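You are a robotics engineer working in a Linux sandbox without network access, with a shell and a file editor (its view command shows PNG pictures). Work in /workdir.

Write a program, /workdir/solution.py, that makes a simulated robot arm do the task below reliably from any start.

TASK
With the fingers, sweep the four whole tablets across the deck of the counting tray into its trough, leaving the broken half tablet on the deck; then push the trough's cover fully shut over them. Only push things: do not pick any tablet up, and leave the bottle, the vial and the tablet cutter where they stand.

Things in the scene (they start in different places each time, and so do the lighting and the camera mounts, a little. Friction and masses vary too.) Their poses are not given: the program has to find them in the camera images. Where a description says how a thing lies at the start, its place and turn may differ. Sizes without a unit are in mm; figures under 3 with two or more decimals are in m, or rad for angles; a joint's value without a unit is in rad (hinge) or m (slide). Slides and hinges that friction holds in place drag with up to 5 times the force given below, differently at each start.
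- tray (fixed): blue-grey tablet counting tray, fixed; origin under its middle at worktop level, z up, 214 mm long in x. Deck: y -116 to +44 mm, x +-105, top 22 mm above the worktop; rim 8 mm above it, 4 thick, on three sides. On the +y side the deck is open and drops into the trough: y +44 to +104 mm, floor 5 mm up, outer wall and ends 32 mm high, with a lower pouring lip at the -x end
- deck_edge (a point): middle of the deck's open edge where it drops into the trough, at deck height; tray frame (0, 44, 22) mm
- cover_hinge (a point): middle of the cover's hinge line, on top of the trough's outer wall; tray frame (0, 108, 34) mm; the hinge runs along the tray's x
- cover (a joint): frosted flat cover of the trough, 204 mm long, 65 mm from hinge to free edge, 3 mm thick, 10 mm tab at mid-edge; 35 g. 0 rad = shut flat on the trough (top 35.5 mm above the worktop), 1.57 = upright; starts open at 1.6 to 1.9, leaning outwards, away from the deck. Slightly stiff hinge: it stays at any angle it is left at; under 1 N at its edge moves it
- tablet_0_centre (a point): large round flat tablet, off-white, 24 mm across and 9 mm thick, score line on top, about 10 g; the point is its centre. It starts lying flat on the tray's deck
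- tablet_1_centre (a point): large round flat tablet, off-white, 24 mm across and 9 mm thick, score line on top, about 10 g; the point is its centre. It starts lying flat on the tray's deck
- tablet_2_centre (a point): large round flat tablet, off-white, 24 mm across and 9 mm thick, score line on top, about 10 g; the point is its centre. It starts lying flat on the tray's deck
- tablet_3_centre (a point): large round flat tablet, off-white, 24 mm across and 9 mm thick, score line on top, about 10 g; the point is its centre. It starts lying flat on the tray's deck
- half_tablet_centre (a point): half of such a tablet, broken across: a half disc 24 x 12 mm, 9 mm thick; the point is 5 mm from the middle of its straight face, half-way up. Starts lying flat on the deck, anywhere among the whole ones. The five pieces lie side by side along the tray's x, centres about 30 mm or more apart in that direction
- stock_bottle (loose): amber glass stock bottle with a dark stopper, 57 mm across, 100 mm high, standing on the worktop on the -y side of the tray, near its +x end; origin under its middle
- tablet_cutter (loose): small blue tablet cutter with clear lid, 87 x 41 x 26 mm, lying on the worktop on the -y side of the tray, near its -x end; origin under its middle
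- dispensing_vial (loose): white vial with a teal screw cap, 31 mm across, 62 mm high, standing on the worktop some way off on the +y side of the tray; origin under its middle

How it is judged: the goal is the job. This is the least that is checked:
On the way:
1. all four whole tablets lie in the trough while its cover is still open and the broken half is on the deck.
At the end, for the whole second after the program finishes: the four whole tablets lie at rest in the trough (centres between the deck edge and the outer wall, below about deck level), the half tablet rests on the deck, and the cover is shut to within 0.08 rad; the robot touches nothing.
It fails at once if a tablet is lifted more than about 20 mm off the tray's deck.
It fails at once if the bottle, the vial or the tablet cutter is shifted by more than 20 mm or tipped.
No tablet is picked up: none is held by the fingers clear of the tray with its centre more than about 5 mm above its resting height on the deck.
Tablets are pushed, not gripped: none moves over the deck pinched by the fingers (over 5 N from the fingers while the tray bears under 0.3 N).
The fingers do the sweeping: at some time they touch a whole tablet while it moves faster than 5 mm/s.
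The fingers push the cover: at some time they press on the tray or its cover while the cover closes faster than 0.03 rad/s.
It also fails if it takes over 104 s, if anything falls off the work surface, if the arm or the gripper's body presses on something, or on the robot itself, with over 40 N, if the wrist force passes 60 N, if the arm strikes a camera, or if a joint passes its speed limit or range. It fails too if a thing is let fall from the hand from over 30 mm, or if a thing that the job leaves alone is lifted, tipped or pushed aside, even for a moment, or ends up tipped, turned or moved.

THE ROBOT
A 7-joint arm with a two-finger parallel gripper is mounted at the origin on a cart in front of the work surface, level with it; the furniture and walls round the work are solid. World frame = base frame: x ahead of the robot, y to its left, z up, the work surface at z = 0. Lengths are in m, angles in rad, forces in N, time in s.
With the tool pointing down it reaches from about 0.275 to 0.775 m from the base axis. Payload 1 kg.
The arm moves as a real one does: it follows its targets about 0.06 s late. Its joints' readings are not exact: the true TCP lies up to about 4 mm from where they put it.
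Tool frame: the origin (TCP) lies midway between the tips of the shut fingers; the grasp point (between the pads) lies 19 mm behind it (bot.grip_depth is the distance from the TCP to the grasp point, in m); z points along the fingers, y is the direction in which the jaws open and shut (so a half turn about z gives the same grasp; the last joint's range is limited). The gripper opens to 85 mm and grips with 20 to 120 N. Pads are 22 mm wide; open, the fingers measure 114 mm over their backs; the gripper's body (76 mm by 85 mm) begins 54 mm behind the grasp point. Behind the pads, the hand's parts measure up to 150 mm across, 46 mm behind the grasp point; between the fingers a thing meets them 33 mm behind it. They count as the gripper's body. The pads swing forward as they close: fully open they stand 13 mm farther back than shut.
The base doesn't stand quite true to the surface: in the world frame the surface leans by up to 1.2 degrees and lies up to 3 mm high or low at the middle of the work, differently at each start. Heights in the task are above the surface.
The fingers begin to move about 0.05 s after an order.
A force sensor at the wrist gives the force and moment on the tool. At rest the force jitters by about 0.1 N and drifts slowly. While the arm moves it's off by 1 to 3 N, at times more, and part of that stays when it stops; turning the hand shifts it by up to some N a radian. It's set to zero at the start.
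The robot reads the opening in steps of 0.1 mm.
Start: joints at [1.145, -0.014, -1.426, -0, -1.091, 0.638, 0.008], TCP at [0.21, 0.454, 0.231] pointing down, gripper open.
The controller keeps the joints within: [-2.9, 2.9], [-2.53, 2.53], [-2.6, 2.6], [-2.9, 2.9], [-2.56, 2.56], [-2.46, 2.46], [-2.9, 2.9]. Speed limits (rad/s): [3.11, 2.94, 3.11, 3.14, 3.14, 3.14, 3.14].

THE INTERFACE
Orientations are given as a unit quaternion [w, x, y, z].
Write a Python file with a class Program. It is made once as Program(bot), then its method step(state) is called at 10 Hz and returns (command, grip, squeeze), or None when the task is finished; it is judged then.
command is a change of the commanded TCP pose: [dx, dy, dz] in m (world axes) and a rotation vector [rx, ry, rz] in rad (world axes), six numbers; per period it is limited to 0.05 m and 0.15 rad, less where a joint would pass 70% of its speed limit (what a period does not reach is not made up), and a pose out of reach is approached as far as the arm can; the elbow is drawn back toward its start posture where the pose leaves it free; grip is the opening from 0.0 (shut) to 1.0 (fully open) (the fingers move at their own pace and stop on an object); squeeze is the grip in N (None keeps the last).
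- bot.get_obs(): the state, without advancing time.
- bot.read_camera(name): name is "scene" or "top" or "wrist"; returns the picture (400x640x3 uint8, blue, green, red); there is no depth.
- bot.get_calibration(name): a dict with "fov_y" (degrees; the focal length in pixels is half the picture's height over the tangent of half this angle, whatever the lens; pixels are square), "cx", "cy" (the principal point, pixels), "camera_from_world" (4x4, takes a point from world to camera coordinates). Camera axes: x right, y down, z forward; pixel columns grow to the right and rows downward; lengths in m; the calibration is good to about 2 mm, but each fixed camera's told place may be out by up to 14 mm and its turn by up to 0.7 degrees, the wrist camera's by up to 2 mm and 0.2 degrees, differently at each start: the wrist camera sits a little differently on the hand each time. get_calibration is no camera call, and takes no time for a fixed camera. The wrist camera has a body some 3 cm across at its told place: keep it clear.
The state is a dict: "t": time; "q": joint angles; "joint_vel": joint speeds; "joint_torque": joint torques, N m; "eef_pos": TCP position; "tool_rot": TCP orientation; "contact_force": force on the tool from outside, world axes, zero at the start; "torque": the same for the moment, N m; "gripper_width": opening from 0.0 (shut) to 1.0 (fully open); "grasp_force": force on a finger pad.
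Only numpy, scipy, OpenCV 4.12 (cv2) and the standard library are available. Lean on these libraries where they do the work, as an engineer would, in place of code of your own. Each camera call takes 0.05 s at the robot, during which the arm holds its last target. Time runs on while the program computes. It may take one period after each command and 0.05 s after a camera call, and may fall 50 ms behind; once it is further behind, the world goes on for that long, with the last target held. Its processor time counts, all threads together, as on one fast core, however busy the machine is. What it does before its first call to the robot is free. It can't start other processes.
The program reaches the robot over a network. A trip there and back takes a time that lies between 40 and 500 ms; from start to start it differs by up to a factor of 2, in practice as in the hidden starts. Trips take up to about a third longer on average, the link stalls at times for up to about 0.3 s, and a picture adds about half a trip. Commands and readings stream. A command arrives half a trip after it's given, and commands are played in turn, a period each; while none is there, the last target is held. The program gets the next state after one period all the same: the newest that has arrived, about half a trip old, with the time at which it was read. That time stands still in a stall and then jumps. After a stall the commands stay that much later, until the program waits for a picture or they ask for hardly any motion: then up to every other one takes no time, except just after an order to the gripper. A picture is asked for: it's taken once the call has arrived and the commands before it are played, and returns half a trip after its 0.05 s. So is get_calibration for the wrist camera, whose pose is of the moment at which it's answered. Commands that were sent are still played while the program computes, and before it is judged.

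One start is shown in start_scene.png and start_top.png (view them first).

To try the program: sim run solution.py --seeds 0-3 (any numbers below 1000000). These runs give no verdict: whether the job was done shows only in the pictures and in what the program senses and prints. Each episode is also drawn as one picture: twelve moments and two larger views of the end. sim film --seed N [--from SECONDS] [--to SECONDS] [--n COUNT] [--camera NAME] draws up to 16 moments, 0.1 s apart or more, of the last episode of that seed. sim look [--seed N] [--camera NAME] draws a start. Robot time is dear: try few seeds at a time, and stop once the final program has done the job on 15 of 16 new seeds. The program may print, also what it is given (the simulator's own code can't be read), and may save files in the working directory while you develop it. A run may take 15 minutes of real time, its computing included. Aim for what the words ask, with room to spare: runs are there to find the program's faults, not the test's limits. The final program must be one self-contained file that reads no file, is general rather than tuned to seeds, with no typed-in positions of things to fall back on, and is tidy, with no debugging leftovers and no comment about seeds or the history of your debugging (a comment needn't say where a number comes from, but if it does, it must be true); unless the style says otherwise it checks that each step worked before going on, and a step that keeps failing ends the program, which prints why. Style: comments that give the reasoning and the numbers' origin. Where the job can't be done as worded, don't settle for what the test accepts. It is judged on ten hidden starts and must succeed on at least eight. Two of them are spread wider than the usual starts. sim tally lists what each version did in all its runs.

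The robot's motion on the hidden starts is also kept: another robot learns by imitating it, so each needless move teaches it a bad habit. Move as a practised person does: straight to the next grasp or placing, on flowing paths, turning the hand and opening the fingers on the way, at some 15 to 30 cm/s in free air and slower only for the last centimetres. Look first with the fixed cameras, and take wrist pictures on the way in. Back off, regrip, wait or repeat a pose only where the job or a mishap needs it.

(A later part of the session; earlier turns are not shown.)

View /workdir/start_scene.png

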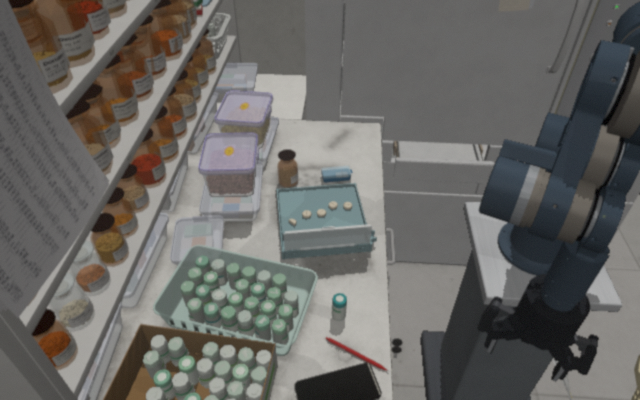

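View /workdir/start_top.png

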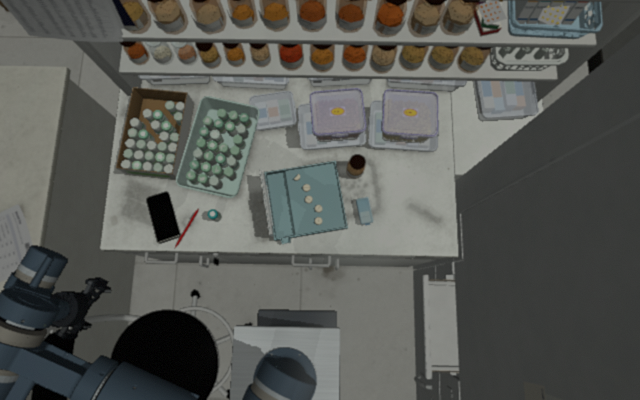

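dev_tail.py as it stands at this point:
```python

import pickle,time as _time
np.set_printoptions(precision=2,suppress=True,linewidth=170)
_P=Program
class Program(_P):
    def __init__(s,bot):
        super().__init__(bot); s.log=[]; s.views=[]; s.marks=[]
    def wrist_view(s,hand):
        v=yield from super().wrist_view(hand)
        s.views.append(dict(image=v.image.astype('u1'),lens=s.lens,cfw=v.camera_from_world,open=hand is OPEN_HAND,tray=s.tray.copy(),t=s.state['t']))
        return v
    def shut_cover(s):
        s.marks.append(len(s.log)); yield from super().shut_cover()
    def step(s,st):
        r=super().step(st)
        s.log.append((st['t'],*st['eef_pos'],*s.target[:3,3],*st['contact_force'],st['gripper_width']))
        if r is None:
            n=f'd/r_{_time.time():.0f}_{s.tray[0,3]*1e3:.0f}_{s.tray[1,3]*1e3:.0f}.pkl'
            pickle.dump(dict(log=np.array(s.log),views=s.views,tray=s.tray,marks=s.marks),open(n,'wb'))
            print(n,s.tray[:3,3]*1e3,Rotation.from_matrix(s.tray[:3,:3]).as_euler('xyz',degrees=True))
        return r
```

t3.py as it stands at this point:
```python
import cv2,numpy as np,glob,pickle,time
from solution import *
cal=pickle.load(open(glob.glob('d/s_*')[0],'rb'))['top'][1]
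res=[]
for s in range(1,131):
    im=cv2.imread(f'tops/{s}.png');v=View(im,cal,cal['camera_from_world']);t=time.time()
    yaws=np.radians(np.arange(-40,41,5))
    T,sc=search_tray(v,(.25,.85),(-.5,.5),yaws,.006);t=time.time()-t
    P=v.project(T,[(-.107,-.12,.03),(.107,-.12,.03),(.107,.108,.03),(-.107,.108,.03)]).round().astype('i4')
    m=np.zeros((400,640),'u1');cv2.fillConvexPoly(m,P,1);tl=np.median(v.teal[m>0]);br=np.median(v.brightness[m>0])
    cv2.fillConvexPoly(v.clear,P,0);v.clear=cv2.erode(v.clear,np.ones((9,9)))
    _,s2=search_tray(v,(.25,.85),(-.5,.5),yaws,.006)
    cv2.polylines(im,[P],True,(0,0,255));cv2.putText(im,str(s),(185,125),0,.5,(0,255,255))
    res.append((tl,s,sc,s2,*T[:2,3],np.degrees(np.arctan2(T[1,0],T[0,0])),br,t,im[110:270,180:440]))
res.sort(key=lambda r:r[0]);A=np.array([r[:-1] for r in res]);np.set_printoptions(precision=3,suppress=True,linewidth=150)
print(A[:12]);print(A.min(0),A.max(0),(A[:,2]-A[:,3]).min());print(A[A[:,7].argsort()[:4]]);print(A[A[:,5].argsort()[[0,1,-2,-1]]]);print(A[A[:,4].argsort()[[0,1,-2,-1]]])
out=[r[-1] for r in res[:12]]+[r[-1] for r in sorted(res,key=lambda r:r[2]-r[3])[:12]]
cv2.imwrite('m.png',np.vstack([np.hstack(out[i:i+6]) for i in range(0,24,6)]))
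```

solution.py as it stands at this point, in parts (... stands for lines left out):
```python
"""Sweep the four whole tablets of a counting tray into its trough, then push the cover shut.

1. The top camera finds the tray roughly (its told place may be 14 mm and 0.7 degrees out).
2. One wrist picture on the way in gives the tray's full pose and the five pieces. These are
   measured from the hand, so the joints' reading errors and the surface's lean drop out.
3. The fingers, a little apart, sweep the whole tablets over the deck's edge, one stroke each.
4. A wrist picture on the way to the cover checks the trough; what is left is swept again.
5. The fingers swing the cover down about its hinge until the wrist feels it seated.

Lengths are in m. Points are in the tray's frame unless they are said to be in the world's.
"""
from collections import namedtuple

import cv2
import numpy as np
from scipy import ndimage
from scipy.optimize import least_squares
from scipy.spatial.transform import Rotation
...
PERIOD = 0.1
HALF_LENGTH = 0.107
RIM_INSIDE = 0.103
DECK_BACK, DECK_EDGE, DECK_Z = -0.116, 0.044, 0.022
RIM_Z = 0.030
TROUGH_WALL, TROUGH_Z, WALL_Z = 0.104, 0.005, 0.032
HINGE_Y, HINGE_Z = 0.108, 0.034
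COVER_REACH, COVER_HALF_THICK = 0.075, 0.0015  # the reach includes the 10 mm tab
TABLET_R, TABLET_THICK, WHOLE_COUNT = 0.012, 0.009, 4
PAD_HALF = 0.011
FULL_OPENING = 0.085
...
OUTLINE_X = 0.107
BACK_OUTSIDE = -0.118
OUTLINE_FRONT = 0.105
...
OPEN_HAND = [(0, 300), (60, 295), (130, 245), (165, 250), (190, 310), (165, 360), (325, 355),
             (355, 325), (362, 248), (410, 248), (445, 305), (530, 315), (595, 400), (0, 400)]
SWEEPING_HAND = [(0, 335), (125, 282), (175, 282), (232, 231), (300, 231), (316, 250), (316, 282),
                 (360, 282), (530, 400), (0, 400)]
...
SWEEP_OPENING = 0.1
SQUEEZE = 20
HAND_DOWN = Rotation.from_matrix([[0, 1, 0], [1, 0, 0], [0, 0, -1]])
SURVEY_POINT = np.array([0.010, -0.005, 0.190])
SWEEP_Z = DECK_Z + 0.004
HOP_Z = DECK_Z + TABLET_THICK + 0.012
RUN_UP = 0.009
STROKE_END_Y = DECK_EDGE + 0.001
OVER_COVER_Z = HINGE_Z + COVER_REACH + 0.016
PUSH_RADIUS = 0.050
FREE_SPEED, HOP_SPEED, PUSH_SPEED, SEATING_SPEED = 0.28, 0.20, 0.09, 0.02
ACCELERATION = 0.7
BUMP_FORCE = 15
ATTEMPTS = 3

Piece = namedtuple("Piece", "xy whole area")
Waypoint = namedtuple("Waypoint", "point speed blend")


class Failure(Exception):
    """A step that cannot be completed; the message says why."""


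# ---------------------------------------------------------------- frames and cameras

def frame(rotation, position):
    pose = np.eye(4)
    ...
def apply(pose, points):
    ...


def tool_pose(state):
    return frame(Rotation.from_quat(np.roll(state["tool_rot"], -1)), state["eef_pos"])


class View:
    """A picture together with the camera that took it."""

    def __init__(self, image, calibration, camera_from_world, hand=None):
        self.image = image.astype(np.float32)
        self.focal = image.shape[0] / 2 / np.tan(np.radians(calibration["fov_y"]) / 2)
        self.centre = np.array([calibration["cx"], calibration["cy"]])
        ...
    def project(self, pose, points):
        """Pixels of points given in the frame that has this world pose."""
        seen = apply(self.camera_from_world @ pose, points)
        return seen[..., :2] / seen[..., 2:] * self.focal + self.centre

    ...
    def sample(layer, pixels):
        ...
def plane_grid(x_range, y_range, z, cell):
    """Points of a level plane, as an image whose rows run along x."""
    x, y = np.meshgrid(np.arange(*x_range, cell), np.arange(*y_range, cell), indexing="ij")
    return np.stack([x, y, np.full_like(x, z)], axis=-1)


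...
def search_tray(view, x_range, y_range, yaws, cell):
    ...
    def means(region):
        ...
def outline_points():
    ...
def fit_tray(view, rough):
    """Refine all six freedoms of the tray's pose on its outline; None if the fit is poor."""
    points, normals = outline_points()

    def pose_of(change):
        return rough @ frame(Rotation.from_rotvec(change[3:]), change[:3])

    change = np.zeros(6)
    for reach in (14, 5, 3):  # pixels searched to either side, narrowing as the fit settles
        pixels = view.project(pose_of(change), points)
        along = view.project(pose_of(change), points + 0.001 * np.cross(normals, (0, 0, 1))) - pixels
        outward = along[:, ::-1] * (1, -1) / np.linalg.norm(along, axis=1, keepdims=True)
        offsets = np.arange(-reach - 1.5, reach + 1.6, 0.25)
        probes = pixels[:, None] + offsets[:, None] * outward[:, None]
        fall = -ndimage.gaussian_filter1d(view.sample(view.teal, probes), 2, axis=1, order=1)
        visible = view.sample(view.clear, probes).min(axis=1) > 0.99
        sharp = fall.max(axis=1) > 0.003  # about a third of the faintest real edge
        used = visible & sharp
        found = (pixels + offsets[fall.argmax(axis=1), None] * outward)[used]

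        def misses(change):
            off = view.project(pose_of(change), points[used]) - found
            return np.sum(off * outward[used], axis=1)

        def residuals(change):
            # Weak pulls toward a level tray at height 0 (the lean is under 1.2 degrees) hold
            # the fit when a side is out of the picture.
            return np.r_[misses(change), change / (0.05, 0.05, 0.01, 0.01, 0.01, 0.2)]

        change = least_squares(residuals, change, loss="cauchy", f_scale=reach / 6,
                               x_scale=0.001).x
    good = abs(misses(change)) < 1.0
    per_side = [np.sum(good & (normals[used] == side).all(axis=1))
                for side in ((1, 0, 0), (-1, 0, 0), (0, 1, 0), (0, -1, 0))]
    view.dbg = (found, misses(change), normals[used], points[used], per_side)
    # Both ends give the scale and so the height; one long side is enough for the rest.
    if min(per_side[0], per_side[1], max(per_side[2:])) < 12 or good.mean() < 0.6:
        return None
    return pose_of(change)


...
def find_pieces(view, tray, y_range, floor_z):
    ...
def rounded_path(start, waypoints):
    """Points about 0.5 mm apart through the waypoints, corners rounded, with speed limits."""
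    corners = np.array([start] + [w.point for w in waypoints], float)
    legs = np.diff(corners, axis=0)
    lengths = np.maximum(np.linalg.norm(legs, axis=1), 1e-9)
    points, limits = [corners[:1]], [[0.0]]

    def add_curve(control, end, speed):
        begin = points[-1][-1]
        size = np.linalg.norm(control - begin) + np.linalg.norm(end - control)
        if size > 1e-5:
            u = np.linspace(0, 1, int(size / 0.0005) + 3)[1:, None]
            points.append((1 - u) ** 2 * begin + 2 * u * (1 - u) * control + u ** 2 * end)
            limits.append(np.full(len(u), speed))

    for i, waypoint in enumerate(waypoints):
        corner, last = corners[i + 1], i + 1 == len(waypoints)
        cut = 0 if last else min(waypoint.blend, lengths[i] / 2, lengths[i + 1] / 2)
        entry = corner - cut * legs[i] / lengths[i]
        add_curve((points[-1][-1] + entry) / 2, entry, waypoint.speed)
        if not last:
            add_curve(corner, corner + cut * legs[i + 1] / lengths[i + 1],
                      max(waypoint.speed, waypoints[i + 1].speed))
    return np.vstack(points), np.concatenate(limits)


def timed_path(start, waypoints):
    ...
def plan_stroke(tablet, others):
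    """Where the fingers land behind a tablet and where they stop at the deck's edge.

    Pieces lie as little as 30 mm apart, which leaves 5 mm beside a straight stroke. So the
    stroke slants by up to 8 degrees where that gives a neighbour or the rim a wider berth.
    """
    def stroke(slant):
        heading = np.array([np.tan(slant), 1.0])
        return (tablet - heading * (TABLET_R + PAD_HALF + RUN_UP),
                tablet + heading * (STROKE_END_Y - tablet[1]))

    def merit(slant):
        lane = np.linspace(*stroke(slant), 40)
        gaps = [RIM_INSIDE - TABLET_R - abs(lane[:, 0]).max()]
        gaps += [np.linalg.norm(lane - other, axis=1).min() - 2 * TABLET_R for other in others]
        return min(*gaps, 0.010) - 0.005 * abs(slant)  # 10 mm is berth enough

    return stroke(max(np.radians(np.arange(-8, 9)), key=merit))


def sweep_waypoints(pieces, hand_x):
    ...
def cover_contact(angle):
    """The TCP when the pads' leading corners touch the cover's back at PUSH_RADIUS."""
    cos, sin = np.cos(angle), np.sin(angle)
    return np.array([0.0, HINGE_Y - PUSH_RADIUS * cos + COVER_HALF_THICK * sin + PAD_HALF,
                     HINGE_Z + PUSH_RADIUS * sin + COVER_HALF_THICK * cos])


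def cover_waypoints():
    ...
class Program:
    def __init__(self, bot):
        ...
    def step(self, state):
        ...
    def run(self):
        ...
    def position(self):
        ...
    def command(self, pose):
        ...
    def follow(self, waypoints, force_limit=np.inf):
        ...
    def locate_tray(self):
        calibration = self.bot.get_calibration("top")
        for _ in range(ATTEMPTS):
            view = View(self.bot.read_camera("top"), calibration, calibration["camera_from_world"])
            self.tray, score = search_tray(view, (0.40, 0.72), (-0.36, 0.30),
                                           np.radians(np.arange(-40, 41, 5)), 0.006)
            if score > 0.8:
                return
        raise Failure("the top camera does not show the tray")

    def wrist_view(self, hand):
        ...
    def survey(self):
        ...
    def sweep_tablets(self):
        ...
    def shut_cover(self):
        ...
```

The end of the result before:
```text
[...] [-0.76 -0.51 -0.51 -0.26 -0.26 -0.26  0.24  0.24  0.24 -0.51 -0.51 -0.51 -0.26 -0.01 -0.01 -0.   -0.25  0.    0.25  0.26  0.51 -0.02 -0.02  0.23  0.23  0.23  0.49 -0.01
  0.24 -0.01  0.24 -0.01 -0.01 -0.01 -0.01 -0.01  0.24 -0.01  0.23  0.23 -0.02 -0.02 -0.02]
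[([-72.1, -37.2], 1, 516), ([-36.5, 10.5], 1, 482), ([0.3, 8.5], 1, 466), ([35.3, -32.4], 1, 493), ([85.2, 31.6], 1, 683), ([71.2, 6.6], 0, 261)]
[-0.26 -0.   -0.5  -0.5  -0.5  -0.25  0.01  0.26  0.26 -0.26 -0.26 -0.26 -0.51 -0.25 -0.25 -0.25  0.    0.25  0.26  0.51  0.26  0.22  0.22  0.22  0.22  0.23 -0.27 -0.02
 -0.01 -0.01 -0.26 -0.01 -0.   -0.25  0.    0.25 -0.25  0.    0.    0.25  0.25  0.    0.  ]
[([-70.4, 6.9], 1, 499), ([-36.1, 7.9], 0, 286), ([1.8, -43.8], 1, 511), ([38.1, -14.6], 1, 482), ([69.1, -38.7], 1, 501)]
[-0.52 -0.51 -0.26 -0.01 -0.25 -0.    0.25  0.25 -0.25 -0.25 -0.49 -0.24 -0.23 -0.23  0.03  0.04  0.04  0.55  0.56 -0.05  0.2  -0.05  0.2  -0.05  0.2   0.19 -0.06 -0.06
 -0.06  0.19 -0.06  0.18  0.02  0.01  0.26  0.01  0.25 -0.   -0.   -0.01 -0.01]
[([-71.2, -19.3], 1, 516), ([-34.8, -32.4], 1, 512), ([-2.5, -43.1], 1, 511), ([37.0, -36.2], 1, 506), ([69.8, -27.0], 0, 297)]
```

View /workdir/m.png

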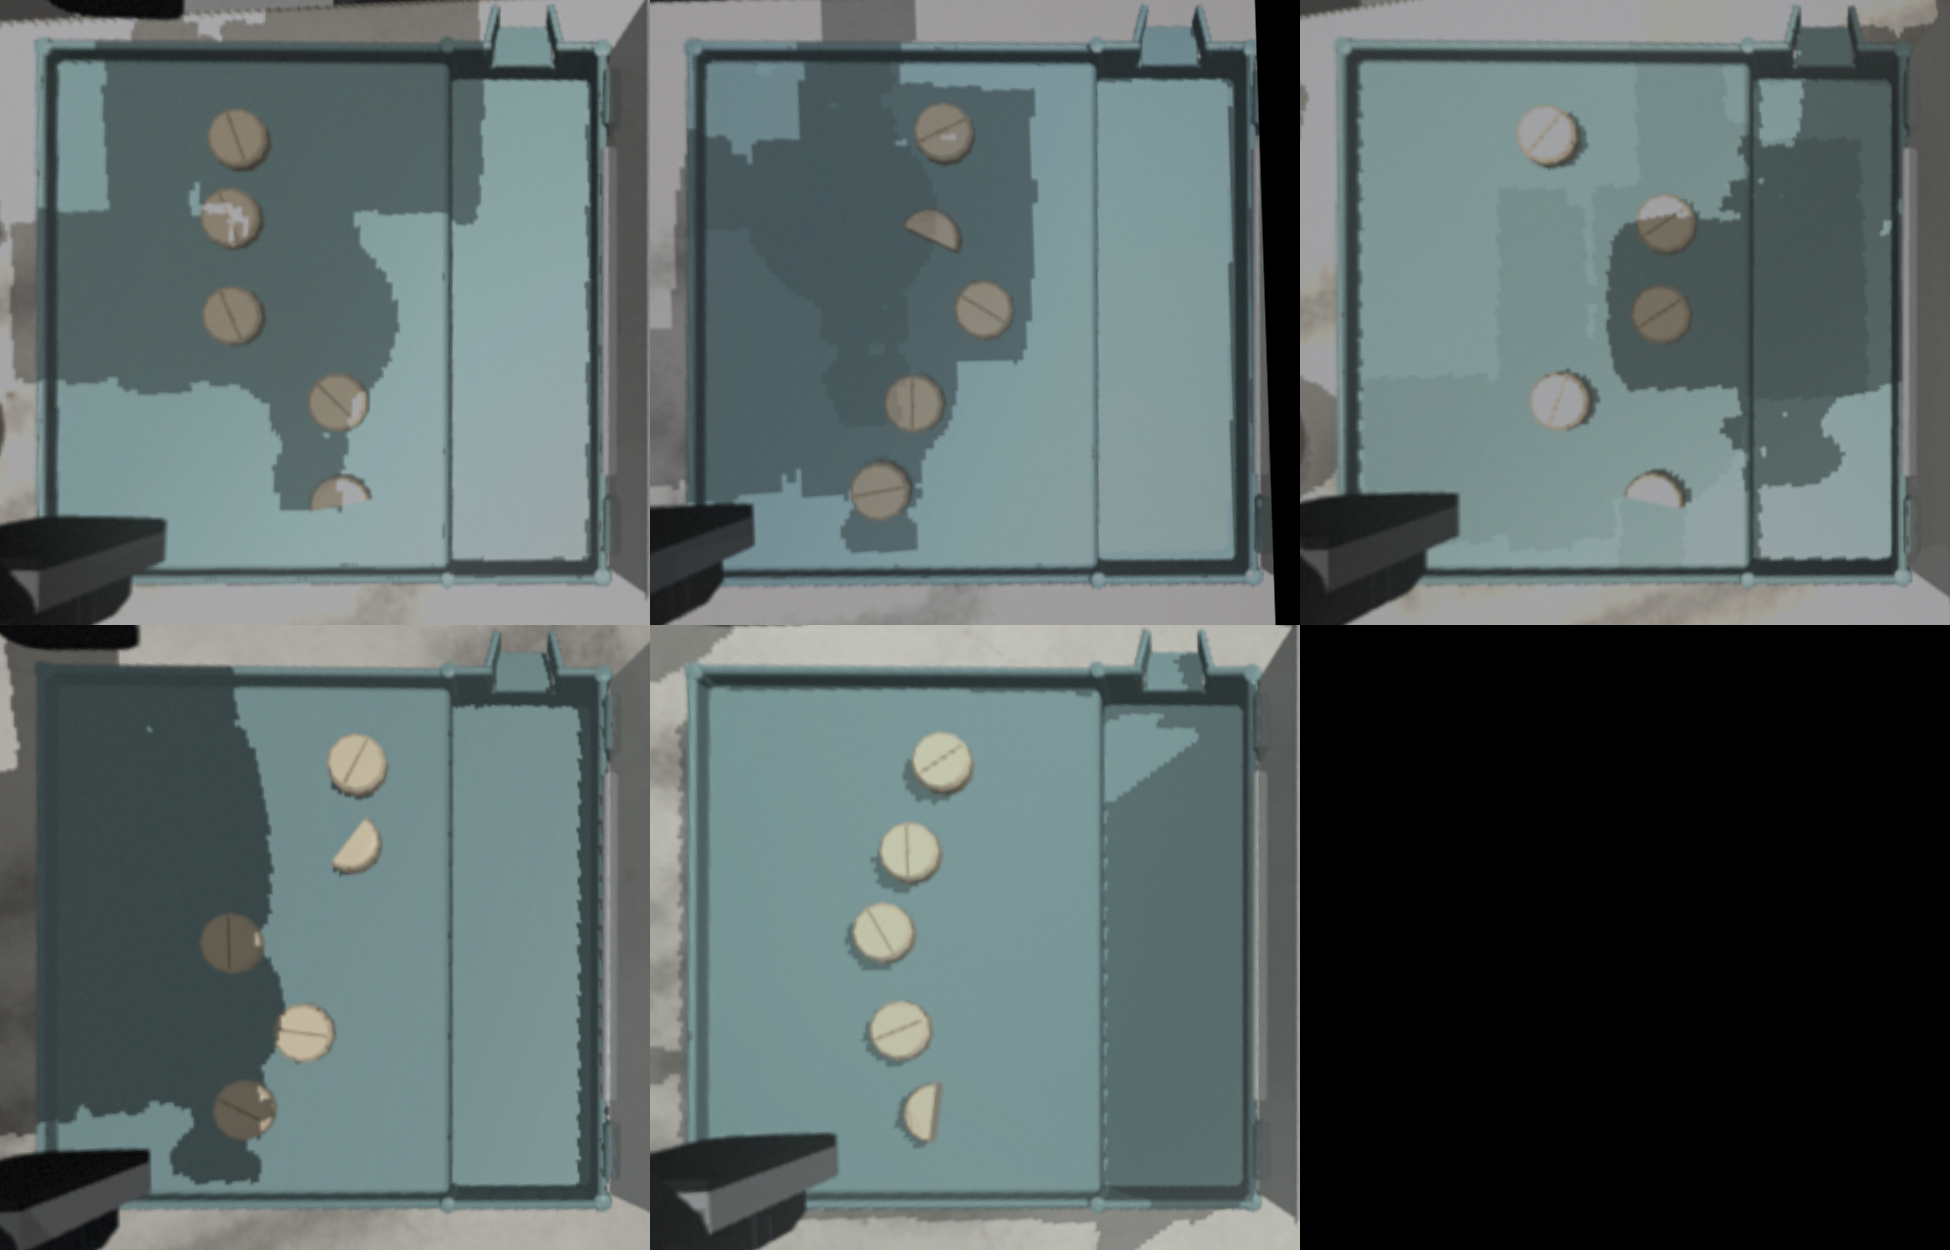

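```bash
cd /workdir; cat > solution.py <<'E'
"""Sweep the four whole tablets of a counting tray into its trough, then push the cover shut.

1. The top camera finds the tray roughly (its told place may be 14 mm and 0.7 degrees out).
2. One wrist picture on the way in gives the tray's full pose and the five pieces. They are
   measured from the hand, so the surface's lean and most of the joints' reading error drop out.
3. The fingers, a little apart, sweep the whole tablets over the deck's edge, one stroke each.
4. A wrist picture on the way to the cover checks the trough; what is left is swept again.
5. The fingers swing the cover down about its hinge until the wrist feels it seated.

Lengths are in m. Points are in the tray's frame unless they are said to be in the world's.
"""
from collections import namedtuple

import cv2
import numpy as np
from scipy import ndimage
from scipy.optimize import least_squares
from scipy.spatial.transform import Rotation

cv2.setNumThreads(1)  # all threads' time is charged, so more of them gain nothing

# ---- From the task's description.
PERIOD = 0.1
RIM_INSIDE, RIM_Z = 0.103, 0.030
DECK_BACK, DECK_EDGE, DECK_Z = -0.116, 0.044, 0.022
TROUGH_WALL, WALL_Z = 0.104, 0.032
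HINGE_Y, HINGE_Z = 0.108, 0.034
COVER_REACH, COVER_HALF_THICK = 0.075, 0.0015  # the reach includes the 10 mm tab
TABLET_R, TABLET_THICK, WHOLE_COUNT = 0.012, 0.009, 4
TABLET_AREA = np.pi * TABLET_R ** 2
PAD_HALF = 0.011

# ---- What the wrist camera sees.
# The tray's outline looks a little larger than its nominal size. The ends and the back are set
# so that the deck's height by sight agrees with its height by touch (scatter about 1 mm).
# In front the outline is the near side of the hinge's barrel, about 3 mm inside its axis.
OUTLINE_END, OUTLINE_BACK, OUTLINE_FRONT = 0.1083, -0.1195, 0.105
# The hand's own outline at the two openings used, traced in pixels with some to spare.
OPEN_HAND = [(0, 300), (60, 295), (130, 245), (165, 250), (190, 310), (165, 360), (325, 355),
             (355, 325), (362, 248), (410, 248), (445, 305), (530, 315), (595, 400), (0, 400)]
SWEEPING_HAND = [(0, 335), (125, 282), (175, 282), (232, 231), (300, 231), (316, 250),
                 (316, 282), (360, 282), (530, 400), (0, 400)]

# ---- The hand.
# Fingers down, jaws along the tray's x, camera on the trough's side: the hand is then narrow
# toward both the bottle and the open cover, and needs little turning from the start.
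HAND_DOWN = Rotation.from_matrix([[0, 1, 0], [1, 0, 0], [0, 0, -1]])
# With an 8.5 mm gap the pads' edges form a notch that keeps a round tablet centred, and
# together they are still no wider than the tablet, so they pass wherever it does.
SWEEP_OPENING = 0.1
SQUEEZE = 20  # the least there is: nothing is gripped

# ---- Places for the TCP.
SURVEY_POINT = np.array([0.018, -0.002, 0.190])  # the whole tray shows between the open fingers
SWEEP_Z = DECK_Z + 0.0035  # clear of the deck by 3 times the scatter, low on the 9 mm tablets
HOP_Z = DECK_Z + TABLET_THICK + 0.012  # over the pieces and the rim
RUN_UP = 0.010  # between pad and tablet on landing
STROKE_END_Y = DECK_EDGE + 0.006  # pads 17 mm past the edge, to topple a tablet leaning on it
OVER_COVER_Z = HINGE_Z + COVER_REACH + 0.016
PUSH_RADIUS = 0.050  # from the hinge: good leverage, and 15 mm inside the cover's free edge

# ---- Speeds (m/s), acceleration (m/s^2) and forces (N).
FREE_SPEED, HOP_SPEED, SWEEP_SPEED, COVER_SPEED, SEATING_SPEED = 0.28, 0.20, 0.14, 0.11, 0.03
ACCELERATION = 0.6  # the arm strays from its path by some mm when it is jerked
BUMP_FORCE = 20  # far above what a tablet or the hinge resists, a third of the wrist's limit
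SEATED_FORCE = 8  # above the stiffest hinge: 5 N at the edge is 6.5 N at PUSH_RADIUS
PRESS_STEP = 0.0012  # the arm gives about 1 mm per 6 N (measured), so some 7 N a step
ATTEMPTS = 3

Piece = namedtuple("Piece", "xy whole area")
Waypoint = namedtuple("Waypoint", "point speed blend")  # speed on the way to it; corner's cut


class Failure(Exception):
    """A step that cannot be completed; the message says why."""


# ---------------------------------------------------------------- frames and cameras

def frame(rotation, position):
    pose = np.eye(4)
    pose[:3, :3], pose[:3, 3] = rotation.as_matrix(), position
    return pose


def apply(pose, points):
    return np.asarray(points) @ pose[:3, :3].T + pose[:3, 3]


def rotation_of(pose):
    return Rotation.from_matrix(pose[:3, :3])


def tool_pose(state):
    return frame(Rotation.from_quat(np.roll(state["tool_rot"], -1)), state["eef_pos"])


def plane_grid(x_range, y_range, z, cell):
    """Points of a level plane, as an image whose rows run along x."""
    x, y = np.meshgrid(np.arange(*x_range, cell), np.arange(*y_range, cell), indexing="ij")
    return np.stack([x, y, np.full_like(x, z)], axis=-1)


def sample(layer, pixels):
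    return cv2.remap(layer, pixels.astype(np.float32), None, cv2.INTER_LINEAR)


class View:
    """A picture together with the camera that took it."""

    def __init__(self, image, lens, camera_from_world, hand=None):
        self.focal = image.shape[0] / 2 / np.tan(np.radians(lens["fov_y"]) / 2)
        self.centre = np.array([lens["cx"], lens["cy"]])
        self.camera_from_world = np.asarray(camera_from_world)
        self.clear = np.ones(image.shape[:2], np.float32)  # 0 where the hand is in the way
        if hand is not None:
            cv2.fillPoly(self.clear, [np.array(hand)], 0)
        # The tray is bluish green while the worktop and the tablets are white to cream.
        # The ratio of green to red keeps that difference through shadows; the 8 grey levels
        # added keep down the noise of dark pixels.
        logs = np.log(cv2.GaussianBlur(image.astype(np.float32), (0, 0), 0.7) + 8)
        self.teal = logs[..., 1] - logs[..., 2]
        self.brightness = logs.mean(axis=2)

    def project(self, pose, points):
        """Pixels of points given in the frame that has this world pose."""
        seen = apply(self.camera_from_world @ pose, points)
        return seen[..., :2] / seen[..., 2:] * self.focal + self.centre


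# ---------------------------------------------------------------- finding the tray

def search_tray(view, x_range, y_range, yaws, cell):
    """World pose and score of the best match for a teal, outlined, smooth, tray-sized patch.

    Outline and smoothness tell the tray from the green basket of vials even when glare has
    bleached its colour.
    """
    margin = int(0.15 / cell)  # so that a tray at the range's end is still seen whole
    widen = np.array([-margin, margin]) * cell
    grid = plane_grid(x_range + widen, y_range + widen, RIM_Z, cell)
    pixels = view.project(np.eye(4), grid)
    clear = (sample(view.clear, pixels) > 0.99).astype(np.float32)
    teal = cv2.medianBlur(sample(view.teal, pixels), 5)
    relief = cv2.morphologyEx(sample(view.brightness, pixels), cv2.MORPH_GRADIENT, np.ones((3, 3)))
    edges = np.minimum(relief / 0.3, 1)  # a step of 30% in brightness counts as a full edge
    layers = np.dstack([clear, teal * clear, teal ** 2 * clear, edges * clear])
    inner = np.s_[margin:-margin, margin:-margin]

    def means(region):
        """With the region put at every place: its visible cells, and each layer's mean on them."""
        sums = cv2.filter2D(layers, -1, region.astype(np.float32),
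                            borderType=cv2.BORDER_CONSTANT)[inner]
        count = np.maximum(sums[..., 0], 1)
        return count, *np.moveaxis(sums[..., 1:] / count[..., None], 2, 0)

    reach = int(0.19 / cell)  # takes in the corners of the turned tray and its surround
    x, y = np.mgrid[-reach:reach + 1, -reach:reach + 1] * cell
    matches = []
    for yaw in yaws:
        along = x * np.cos(yaw) + y * np.sin(yaw)
        across = y * np.cos(yaw) - x * np.sin(yaw)
        outside = np.maximum.reduce([abs(along) - OUTLINE_END, OUTLINE_BACK - across,
                                     across - HINGE_Y])
        body_count, body_teal, _, body_edges = means(outside < 0)
        all_count, all_teal, all_square, _ = means(outside < 0.02)
        rim_edges = means(abs(outside + 0.002) < 0.005)[3]
        # The colour's correlation with the patch, plus edges on the rim, less edges within.
        odds = body_count / np.maximum(all_count - body_count, 1)
        variance = np.maximum(all_square - all_teal ** 2, 0) + 1e-4
        score = (body_teal - all_teal) * np.sqrt(odds / variance) + rim_edges - body_edges
        peak = np.unravel_index(score.argmax(), score.shape)
        pose = frame(Rotation.from_euler("z", yaw), [*grid[inner][peak][:2], 0])
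        matches.append((pose, score[peak]))
    return max(matches, key=lambda match: match[1])


def outline_points():
    """Points 3 mm apart on the top of the tray's outer walls, with their outward normals."""
    stretches = [  # start, end, normal; corner knobs, hinge lugs and pouring lip are left out
        ((-OUTLINE_END, -0.110, RIM_Z), (-OUTLINE_END, 0.036, RIM_Z), (-1, 0, 0)),
        ((OUTLINE_END, -0.110, RIM_Z), (OUTLINE_END, 0.036, RIM_Z), (1, 0, 0)),
        ((OUTLINE_END, 0.052, WALL_Z), (OUTLINE_END, 0.098, WALL_Z), (1, 0, 0)),
        ((-0.098, OUTLINE_BACK, RIM_Z), (0.098, OUTLINE_BACK, RIM_Z), (0, -1, 0)),
        ((-0.058, OUTLINE_FRONT, HINGE_Z), (0.058, OUTLINE_FRONT, HINGE_Z), (0, 1, 0)),
    ]
    points, normals = [], []
    for start, end, normal in stretches:
        count = int(np.linalg.norm(np.subtract(end, start)) / 0.003)
        points.append(np.linspace(start, end, count))
        normals.append(np.tile(normal, (count, 1)))
    return np.vstack(points), np.vstack(normals)


def fit_tray(view, rough):
    """Refine all six freedoms of the tray's pose on its outline; None if the fit is poor."""
    points, normals = outline_points()
    tangents = np.cross(normals, (0, 0, 1))

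    def pose_of(change):
        return rough @ frame(Rotation.from_rotvec(change[3:]), change[:3])

    def misses(change):
        """How many pixels the outline lies outside each edge point that was found."""
        return np.sum((view.project(pose_of(change), points) - found) * outward, axis=1)[used]

    def residuals(change):
        # A weak pull toward the rough, level pose holds what a hidden side leaves free.
        return np.r_[misses(change), change / (0.05, 0.05, 0.01, 0.01, 0.01, 0.2)]

    change = np.zeros(6)
    for reach in (14, 5, 3):  # pixels searched to either side, narrowing as the fit settles
        pixels = view.project(pose_of(change), points)
        along = view.project(pose_of(change), points + 0.001 * tangents) - pixels
        outward = along[:, ::-1] * (1, -1) / np.linalg.norm(along, axis=1, keepdims=True)
        offsets = np.arange(-reach - 1.5, reach + 1.6, 0.25)
        probes = pixels[:, None] + offsets[:, None] * outward[:, None]
        fall = -ndimage.gaussian_filter1d(sample(view.teal, probes), 2, axis=1, order=1)
        found = pixels + offsets[fall.argmax(axis=1), None] * outward
        used = (sample(view.clear, probes).min(axis=1) > 0.99) & (fall.max(axis=1) > 0.003)
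        change = least_squares(residuals, change, loss="cauchy", f_scale=reach / 6,
                               x_scale=0.001).x

    # The spacing of opposite sides gives the height, so all four have to fit, within a pixel.
    fitting = abs(misses(change)) < 1.0
    _, per_side = np.unique(normals[used][fitting], axis=0, return_counts=True)
    if np.sum(per_side >= 10) < 4 or fitting.mean() < 0.6:
        return None
    return pose_of(change)


# ---------------------------------------------------------------- finding the pieces

def find_pieces(view, tray):
    """The cream patches on the tray, as two lists: on the deck, and in the trough."""
    cell = 0.0007  # a little under a pixel
    grid = plane_grid((-RIM_INSIDE, RIM_INSIDE), (DECK_BACK + 0.002, TROUGH_WALL - 0.002),
                      DECK_Z + TABLET_THICK / 2, cell)
    pixels = view.project(tray, grid)
    clear = sample(view.clear, pixels) > 0.99
    teal = sample(view.teal, pixels)
    teal[~clear] = np.median(teal[clear])
    # Glare bleaches the tray unevenly, so compare with the local background: a closing wider
    # than a tablet. A piece reaches as far as its drop in colour is about half the full one.
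    drop = ndimage.grey_closing(ndimage.uniform_filter(teal, 5), int(0.036 / cell)) - teal
    full_drop = ndimage.maximum_filter(ndimage.uniform_filter(drop, 5), int(0.012 / cell))
    mask = (drop > np.maximum(0.45 * full_drop, 0.035)) & clear
    mask = ndimage.binary_opening(ndimage.binary_fill_holes(mask), iterations=2)
    depth = ndimage.distance_transform_edt(mask) * cell
    border = mask & ~ndimage.binary_erosion(mask)
    slope = ndimage.maximum_filter(ndimage.gaussian_gradient_magnitude(teal, 1), 3)

    labels, count = ndimage.label(mask)
    deck, trough = [], []
    for label in range(1, count + 1):
        patch = labels == label
        area = patch.sum() * cell ** 2
        # A piece is sharply bounded all round, whereas a patch of glare fades out somewhere.
        if area < 0.3 * TABLET_AREA or np.percentile(slope[patch & border], 15) < 0.009:
            continue
        # The widest circle inside a whole tablet has a radius of 12 mm; inside the half it has
        # 6 mm, or up to 8 with its side in view.
        piece = Piece(grid[patch][:, :2].mean(axis=0), depth[patch].max() > 0.0098, area)
        (deck if piece.xy[1] < DECK_EDGE else trough).append(piece)
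    return deck, trough


def tablets_in(patches):
    """Count by area, since tablets in the trough may lean or touch each other."""
    return sum(max(1, round(patch.area / TABLET_AREA)) for patch in patches)


# ---------------------------------------------------------------- paths

def rounded_path(start, waypoints):
    """Points about 0.5 mm apart through the waypoints, corners rounded, with speed limits."""
    corners = np.array([start] + [w.point for w in waypoints], float)
    legs = np.diff(corners, axis=0)
    lengths = np.maximum(np.linalg.norm(legs, axis=1), 1e-9)
    points, limits = [corners[:1]], [[0.0]]

    def add_curve(control, end, speed):
        begin = points[-1][-1]
        size = np.linalg.norm(control - begin) + np.linalg.norm(end - control)
        if size > 1e-5:
            u = np.linspace(0, 1, int(size / 0.0005) + 3)[1:, None]
            points.append((1 - u) ** 2 * begin + 2 * u * (1 - u) * control + u ** 2 * end)
            limits.append(np.full(len(u), speed))

    for i, waypoint in enumerate(waypoints):
        corner, last = corners[i + 1], i + 1 == len(waypoints)
        cut = 0 if last else min(waypoint.blend, lengths[i] / 2, lengths[i + 1] / 2)
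        entry = corner - cut * legs[i] / lengths[i]
        add_curve((points[-1][-1] + entry) / 2, entry, waypoint.speed)
        if not last:
            add_curve(corner, corner + cut * legs[i + 1] / lengths[i + 1],
                      max(waypoint.speed, waypoints[i + 1].speed))
    return np.vstack(points), np.concatenate(limits)


def timed_path(start, waypoints):
    """The path from rest to rest, one point a period, and the distance covered at each."""
    points, speed = rounded_path(start, waypoints)
    if len(points) < 3:
        return [], []
    steps = np.diff(points, axis=0)
    ds = np.linalg.norm(steps, axis=1)
    curvature = np.linalg.norm(np.diff(steps / ds[:, None], axis=0), axis=1) / ds[1:]
    speed[1:-1] = np.minimum(speed[1:-1], np.sqrt(ACCELERATION / (curvature + 1e-9)))
    speed[-1] = 0
    # No point may be faster than can be reached from, or braked to, any other point's limit.
    distance = np.r_[0, np.cumsum(ds)]
    gain = 2 * ACCELERATION * distance
    reachable = np.minimum.accumulate(speed ** 2 - gain) + gain
    brakeable = np.minimum.accumulate((speed ** 2 + gain)[::-1])[::-1] - gain
    speed = np.sqrt(np.maximum(np.minimum(reachable, brakeable), 0))
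    time = np.r_[0, np.cumsum(2 * ds / (speed[1:] + speed[:-1]))]
    ticks = np.linspace(0, time[-1], int(np.ceil(time[-1] / PERIOD)) + 1)[1:]
    path = np.column_stack([np.interp(ticks, time, axis) for axis in points.T])
    return path, np.interp(ticks, time, distance)


def plan_stroke(tablet, obstacles):
    """Where the fingers land behind a tablet and where they stop at the deck's edge.

    Pieces lie as little as 30 mm apart, which leaves 6 mm beside a straight stroke. So the
    stroke slants by up to 8 degrees where that gives the obstacles or the rim a wider berth.
    """
    def stroke(slant):
        heading = np.array([np.tan(slant), 1.0])
        return (tablet - heading * (TABLET_R + PAD_HALF + RUN_UP),
                tablet + heading * (STROKE_END_Y - tablet[1]))

    def merit(slant):
        lane = np.linspace(*stroke(slant), 100)
        gaps = [RIM_INSIDE - TABLET_R - abs(lane[:, 0]).max()]
        gaps += [np.linalg.norm(lane - xy, axis=1).min() - 2 * TABLET_R for xy in obstacles]
        return min(*gaps, 0.009) - 0.005 * abs(slant)  # 9 mm is enough; prefer going straight

    start, end = stroke(max(np.radians(np.arange(-8, 9)), key=merit))
    start[1] = max(start[1], DECK_BACK + PAD_HALF + 0.005)  # do not land on the rim
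    return start, end


def sweep_waypoints(deck):
    """One flowing path: a stroke per whole tablet, then up to look into the trough."""
    # From +x down: the hand comes from above the tray's +x half and ends near the robot.
    tablets = sorted((p.xy for p in deck if p.whole), key=lambda xy: -xy[0])
    obstacles = [p.xy for p in deck if not p.whole]
    waypoints = []
    for i, tablet in enumerate(tablets):
        # Keep clear of where the others drop, too: a tablet on top of another could prop
        # the cover open.
        waiting = tablets[i + 1:]
        drops = [(x, STROKE_END_Y) for x, _ in waiting]
        start, end = plan_stroke(tablet, obstacles + waiting + drops)
        obstacles.append(end)
        waypoints += [Waypoint((*start, HOP_Z), HOP_SPEED if i else FREE_SPEED, 0.010),
                      Waypoint((*start, SWEEP_Z), SWEEP_SPEED, 0.005),
                      Waypoint((*end, SWEEP_Z), SWEEP_SPEED, 0.004)]
        if waiting:  # rise backward in the lane just cleared before crossing to the next
            waypoints.append(Waypoint((end[0], end[1] - 0.016, HOP_Z), HOP_SPEED, 0.010))
        else:
            waypoints += [Waypoint((*end, HOP_Z + 0.01), HOP_SPEED, 0.020),
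                          Waypoint((end[0] / 3, STROKE_END_Y, OVER_COVER_Z), FREE_SPEED, 0)]
    return waypoints


def cover_contact(angle):
    """The TCP when the pads' leading corners touch the cover's back at PUSH_RADIUS."""
    cos, sin = np.cos(angle), np.sin(angle)
    return np.array([0.0, HINGE_Y - PUSH_RADIUS * cos + COVER_HALF_THICK * sin + PAD_HALF,
                     HINGE_Z + PUSH_RADIUS * sin + COVER_HALF_THICK * cos])


def cover_waypoints():
    """Over the open cover, down behind it, then round its hinge until it is shut."""
    # Clear of the tab by 8 mm even if the cover leans to 2.0 rad (it starts at 1.9 at most).
    behind_y = HINGE_Y - COVER_REACH * np.cos(2.0) + PAD_HALF + 0.008
    arc = [cover_contact(angle) for angle in np.linspace(np.pi / 2, 0.15, 9)]
    return [Waypoint((0, behind_y, OVER_COVER_Z), FREE_SPEED, 0.018),
            Waypoint((0, behind_y, arc[0][2]), HOP_SPEED, 0.012),
            *(Waypoint(point, COVER_SPEED, 0.010) for point in arc),
            Waypoint(cover_contact(0) - (0, 0, PRESS_STEP), SEATING_SPEED, 0)]


# ---------------------------------------------------------------- the program

class Program:
    """The job is written as generators that yield one command a period."""

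    def __init__(self, bot):
        self.bot = bot
        self.state = bot.get_obs()
        self.target = tool_pose(self.state)  # the commanded world pose: commands change it
        self.lens = bot.get_calibration("wrist")
        self.camera_from_tool = np.asarray(self.lens["camera_from_world"]) @ self.target
        self.tray = None  # the tray's world pose
        self.grip = 1.0
        self.commands = self.run()

    def step(self, state):
        self.state = state
        return next(self.commands, None)

    def run(self):
        try:
            self.locate_tray()
            yield from self.sweep_tablets()
            yield from self.shut_cover()
            print("Done: the whole tablets are in the trough and the cover is shut.")
        except Failure as failure:
            print(f"Giving up: {failure}.")

    # ---- moving

    def in_tray(self, world_point):
        return apply(np.linalg.inv(self.tray), world_point)

    def command(self, pose):
        turn = (rotation_of(pose) * rotation_of(self.target).inv()).as_rotvec()
        shift = pose[:3, 3] - self.target[:3, 3]
        self.target = pose
        return np.r_[shift, turn], self.grip, SQUEEZE

    def follow(self, waypoints, force_limit=np.inf):
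        """Run through the waypoints, squaring the hand to the tray on the first leg.

        Returns False if it stopped early because the wrist felt more than the limit.
        """
        start, begin = self.in_tray(self.target[:3, 3]), rotation_of(self.target)
        turn = (rotation_of(self.tray) * HAND_DOWN * begin.inv()).as_rotvec()
        first_leg = max(np.linalg.norm(waypoints[0].point - start), 1e-6)
        for point, covered in zip(*timed_path(start, waypoints)):
            if np.linalg.norm(self.state["contact_force"]) > force_limit:
                return False
            turned = Rotation.from_rotvec(turn * min(covered / first_leg, 1)) * begin
            yield self.command(frame(turned, apply(self.tray, point)))
        return True

    def rise_to(self, z):
        x, y, now = self.in_tray(self.target[:3, 3])
        yield from self.follow([Waypoint((x, y, max(z, now)), HOP_SPEED, 0)])

    # ---- sensing

    def locate_tray(self):
        lens = self.bot.get_calibration("top")
        for _ in range(ATTEMPTS):
            view = View(self.bot.read_camera("top"), lens, lens["camera_from_world"])
            # The worktop within the arm's reach. The tray is nearly square, so its turn is
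            # taken to be under 45 degrees.
            self.tray, score = search_tray(view, (0.40, 0.72), (-0.36, 0.30),
                                           np.radians(np.arange(-40, 41, 5)), 0.006)
            if score > 0.8:  # the tray scores above 1.1, the clutter round it less than this
                return
        raise Failure("the top camera does not show the tray")

    def wrist_view(self, hand):
        yield self.command(self.target)  # one period for the arm's lag to die out
        image = self.bot.read_camera("wrist")
        self.state = self.bot.get_obs()  # as old as the picture, since both came the same way
        camera_from_world = self.camera_from_tool @ np.linalg.inv(tool_pose(self.state))
        return View(image, self.lens, camera_from_world, hand)

    def settled_force(self):
        """The upward force on the fingers once the commands sent so far have taken effect."""
        yield self.command(self.target)
        self.bot.get_calibration("wrist")  # answered only after those commands are played
        self.state = self.bot.get_obs()
        return self.state["contact_force"][2]

    def survey(self, least_whole):
        """Measure the tray from above and return the pieces on its deck."""
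        self.grip = 1.0
        for attempt in range(ATTEMPTS):
            # A new viewpoint moves the hand's shadow and what the fingers hide.
            point = SURVEY_POINT + attempt * np.array([0.010, -0.005, 0.020])
            yield from self.follow([Waypoint(point, FREE_SPEED, 0)])
            view = yield from self.wrist_view(OPEN_HAND)
            x, y = self.tray[:2, 3]  # by the top camera up to some 30 mm and 4 degrees out
            yaw = np.arctan2(self.tray[1, 0], self.tray[0, 0])
            self.tray, _ = search_tray(view, (x - 0.05, x + 0.05), (y - 0.05, y + 0.05),
                                       yaw + np.radians([-6, -3, 0, 3, 6]), 0.004)
            fitted = fit_tray(view, self.tray)
            if fitted is None:
                problem = "the wrist camera cannot make out the tray's outline"
                continue
            self.tray = fitted
            deck, _ = find_pieces(view, self.tray)
            whole = sum(piece.whole for piece in deck)
            if len(deck) - whole == 1 and least_whole <= whole <= WHOLE_COUNT:
                return deck
            problem = f"the deck shows {whole} whole and {len(deck) - whole} half tablets"
        raise Failure(problem)

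    # ---- the job

    def sweep_tablets(self):
        deck = yield from self.survey(least_whole=WHOLE_COUNT)
        for _ in range(ATTEMPTS):
            self.grip = SWEEP_OPENING
            if (yield from self.follow(sweep_waypoints(deck), BUMP_FORCE)):
                view = yield from self.wrist_view(SWEEPING_HAND)
                deck, trough = find_pieces(view, self.tray)
                # Exactly four: a fifth patch would be the half, which the hand may be hiding.
                if tablets_in(trough) == WHOLE_COUNT and not any(p.whole for p in deck):
                    return
                print(f"The trough shows {tablets_in(trough)} tablets; looking again.")
            else:
                print("The fingers bumped into something; looking again.")
                yield from self.rise_to(OVER_COVER_Z)
            deck = yield from self.survey(least_whole=0)
            if not any(piece.whole for piece in deck):
                return  # only the half is left, and the deck's one way out is the trough
        raise Failure("a whole tablet stays on the deck")

    def shut_cover(self):
        self.grip = SWEEP_OPENING
        for _ in range(ATTEMPTS):
            yield from self.rise_to(OVER_COVER_Z)
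            rest = self.state["contact_force"][2]
            yield from self.follow(cover_waypoints(), BUMP_FORCE)
            seated = yield from self.seat_cover(rest)
            yield from self.rise_to(HINGE_Z + 0.04)
            if seated:
                return
            print("The cover did not seat.")
        raise Failure("the cover will not shut")

    def seat_cover(self, rest):
        """Press until the cover bears on the trough; True if it does so at the shut height.

        Readings come too late to stop a steady descent gently, hence the small steps.
        """
        shut_z = cover_contact(0)[2]
        while True:
            force = (yield from self.settled_force()) - rest
            height = self.in_tray(self.state["eef_pos"])[2] - shut_z
            if force > SEATED_FORCE:
                return height < 0.004  # 0.08 rad at PUSH_RADIUS
            point = self.in_tray(self.target[:3, 3]) - (0, 0, PRESS_STEP)
            if not -0.008 < point[2] - shut_z < 0.004:
                return False  # no cover under the fingers, or the swing was cut short
            yield from self.follow([Waypoint(point, SEATING_SPEED, 0)])
E
cat > dev_tail.py <<'E'

import pickle,time as _time
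np.set_printoptions(precision=1,suppress=True,linewidth=170)
_P=Program;_V=View;_fp=find_pieces
class View(_V):
    def __init__(s,image,*a,**k): super().__init__(image,*a,**k); s.image=image
def find_pieces(v,t):
    r=_fp(v,t)
    for n,S in zip(('deck','trough'),r):
        if S: print(n,' '.join(f"({q.xy[0]*1e3:.0f},{q.xy[1]*1e3:.0f} {'W' if q.whole else 'h'}{q.area*1e6:.0f})" for q in S))
    return r
class Program(_P):
    def __init__(s,bot):
        super().__init__(bot); s.log=[]; s.views=[]; s.marks=[]
    def wrist_view(s,hand):
        v=yield from super().wrist_view(hand)
        s.views.append(dict(image=v.image,lens=s.lens,cfw=v.camera_from_world,open=hand is OPEN_HAND,tray=s.tray.copy(),t=s.state['t']))
        return v
    def shut_cover(s):
        s.marks.append(len(s.log)); print('sweep Fmax',abs(np.array(s.log)[:,7:10]).max(0)); yield from super().shut_cover()
    def settled_force(s):
        f=yield from super().settled_force(); print(f"press {f:.1f} N at {s.in_tray(s.state['eef_pos'])[2]*1e3:.1f} cmd {s.in_tray(s.target[:3,3])[2]*1e3:.1f}"); return f
    def step(s,st):
        r=super().step(st)
        s.log.append((st['t'],*st['eef_pos'],*s.target[:3,3],*st['contact_force'],st['gripper_width']))
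        if r is None:
            n=f'd/r_{_time.time():.0f}_{s.tray[0,3]*1e3:.0f}_{s.tray[1,3]*1e3:.0f}.pkl'
            pickle.dump(dict(log=np.array(s.log),views=s.views,tray=s.tray,marks=s.marks),open(n,'wb'))
            print(n,s.tray[:3,3]*1e3,Rotation.from_matrix(s.tray[:3,:3]).as_euler('xyz',degrees=True))
        return r
E
cat > t8.py <<'E'
# offline: perception on all saved wrist views, also with extra synthetic glare
import cv2,numpy as np,glob,pickle,sys
from solution import *
np.set_printoptions(precision=2,suppress=True,linewidth=170)
for f in sorted(glob.glob('d/[rt]_*')):
  D=pickle.load(open(f,'rb'));T=D['tray']
  for w in D['views']:
    im0=w['image'].astype('f4');white=np.percentile(im0.reshape(-1,3),99.5,axis=0);o=[]
    for g in (1,1.1,1.2,1.35,.5):
      im=np.minimum(im0*g,white+np.random.randn(400,640,3)*1.2).clip(0,255).astype('u1') if g!=1 else w['image']
      v=View(im,w['lens'],w['cfw'],OPEN_HAND if w['open'] else SWEEPING_HAND);dz=''
      if w['open']:
        x,y=w['tray'][:2,3];yaw=np.arctan2(w['tray'][1,0],w['tray'][0,0])
        R0,_=search_tray(v,(x-.05,x+.05),(y-.05,y+.05),yaw+np.radians([-6,-3,0,3,6]),.004);F=fit_tray(v,R0)
        if F is None:o.append('NOFIT');continue
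        if g==1:T=F
        dz=f' dz{(F[2,3]-T[2,3])*1e3:.1f}'
      d,t=find_pieces(v,T);o.append(f"{sum(p.whole for p in d)}W{sum(not p.whole for p in d)}h t{tablets_in(t)}{dz}")
    print(f[-14:],o)
E
python3 t8.py; sed -i 's/(.25,.85),(-.5,.5)/(.40,.72),(-.36,.30)/g; s/cv2.fillConvexPoly(v.clear,P,0);v.clear=.*/pass/; s/_,s2=search_tray.*/s2=search_tray(v,(.40,.72),(T[1,3]+.14,.31),yaws,.006)[1]/' t3.py; python3 t3.py | sed -n '13,13p'
```

```text
75_540_-36.pkl ['4W1h t0 dz0.0', '4W1h t0 dz0.0', '4W1h t0 dz0.0', '4W1h t0 dz-0.2', '4W1h t0 dz0.0']
75_540_-36.pkl ['0W0h t4', '0W0h t4', '0W0h t4', '0W0h t4', '0W0h t4']
76_544_-98.pkl ['4W2h t0 dz0.0', '5W1h t5 dz-0.1', '4W1h t0 dz-0.1', '3W0h t0 dz-3.6', '4W2h t0 dz-0.0']
76_544_-98.pkl ['0W1h t4', '0W1h t4', '0W1h t15', '1W0h t8', '0W1h t4']
/t_511_-45.pkl ['4W1h t0 dz0.0', '4W1h t0 dz-0.1', '4W1h t0 dz-0.0', '4W1h t0 dz-3.3', '4W1h t0 dz-0.0']
/t_516_-18.pkl ['4W1h t0 dz0.0', '5W1h t0 dz0.0', '5W1h t0 dz0.0', '6W1h t0 dz-4.2', '4W1h t0 dz0.0']
/t_529_-83.pkl ['4W1h t0 dz0.0', '5W2h t5 dz0.0', '5W1h t6 dz0.1', '1W1h t1 dz-6.2', '4W1h t0 dz0.0']
/t_540_-36.pkl ['4W1h t0 dz0.0', '4W1h t0 dz0.0', '4W1h t0 dz-0.0', '4W1h t0 dz-0.1', '4W1h t0 dz0.0']
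/t_540_-55.pkl ['4W1h t0 dz0.0', '4W1h t0 dz0.0', '4W1h t0 dz-0.1', '4W1h t2 dz-0.3', '4W1h t0 dz-0.0']
[  0.049   1.      1.226   0.364   0.496  -0.204 -20.      4.521   0.231] [  0.201 130.      1.536   0.633   0.592   0.03   20.      5.165   0.532] 0.7134358882904053
```

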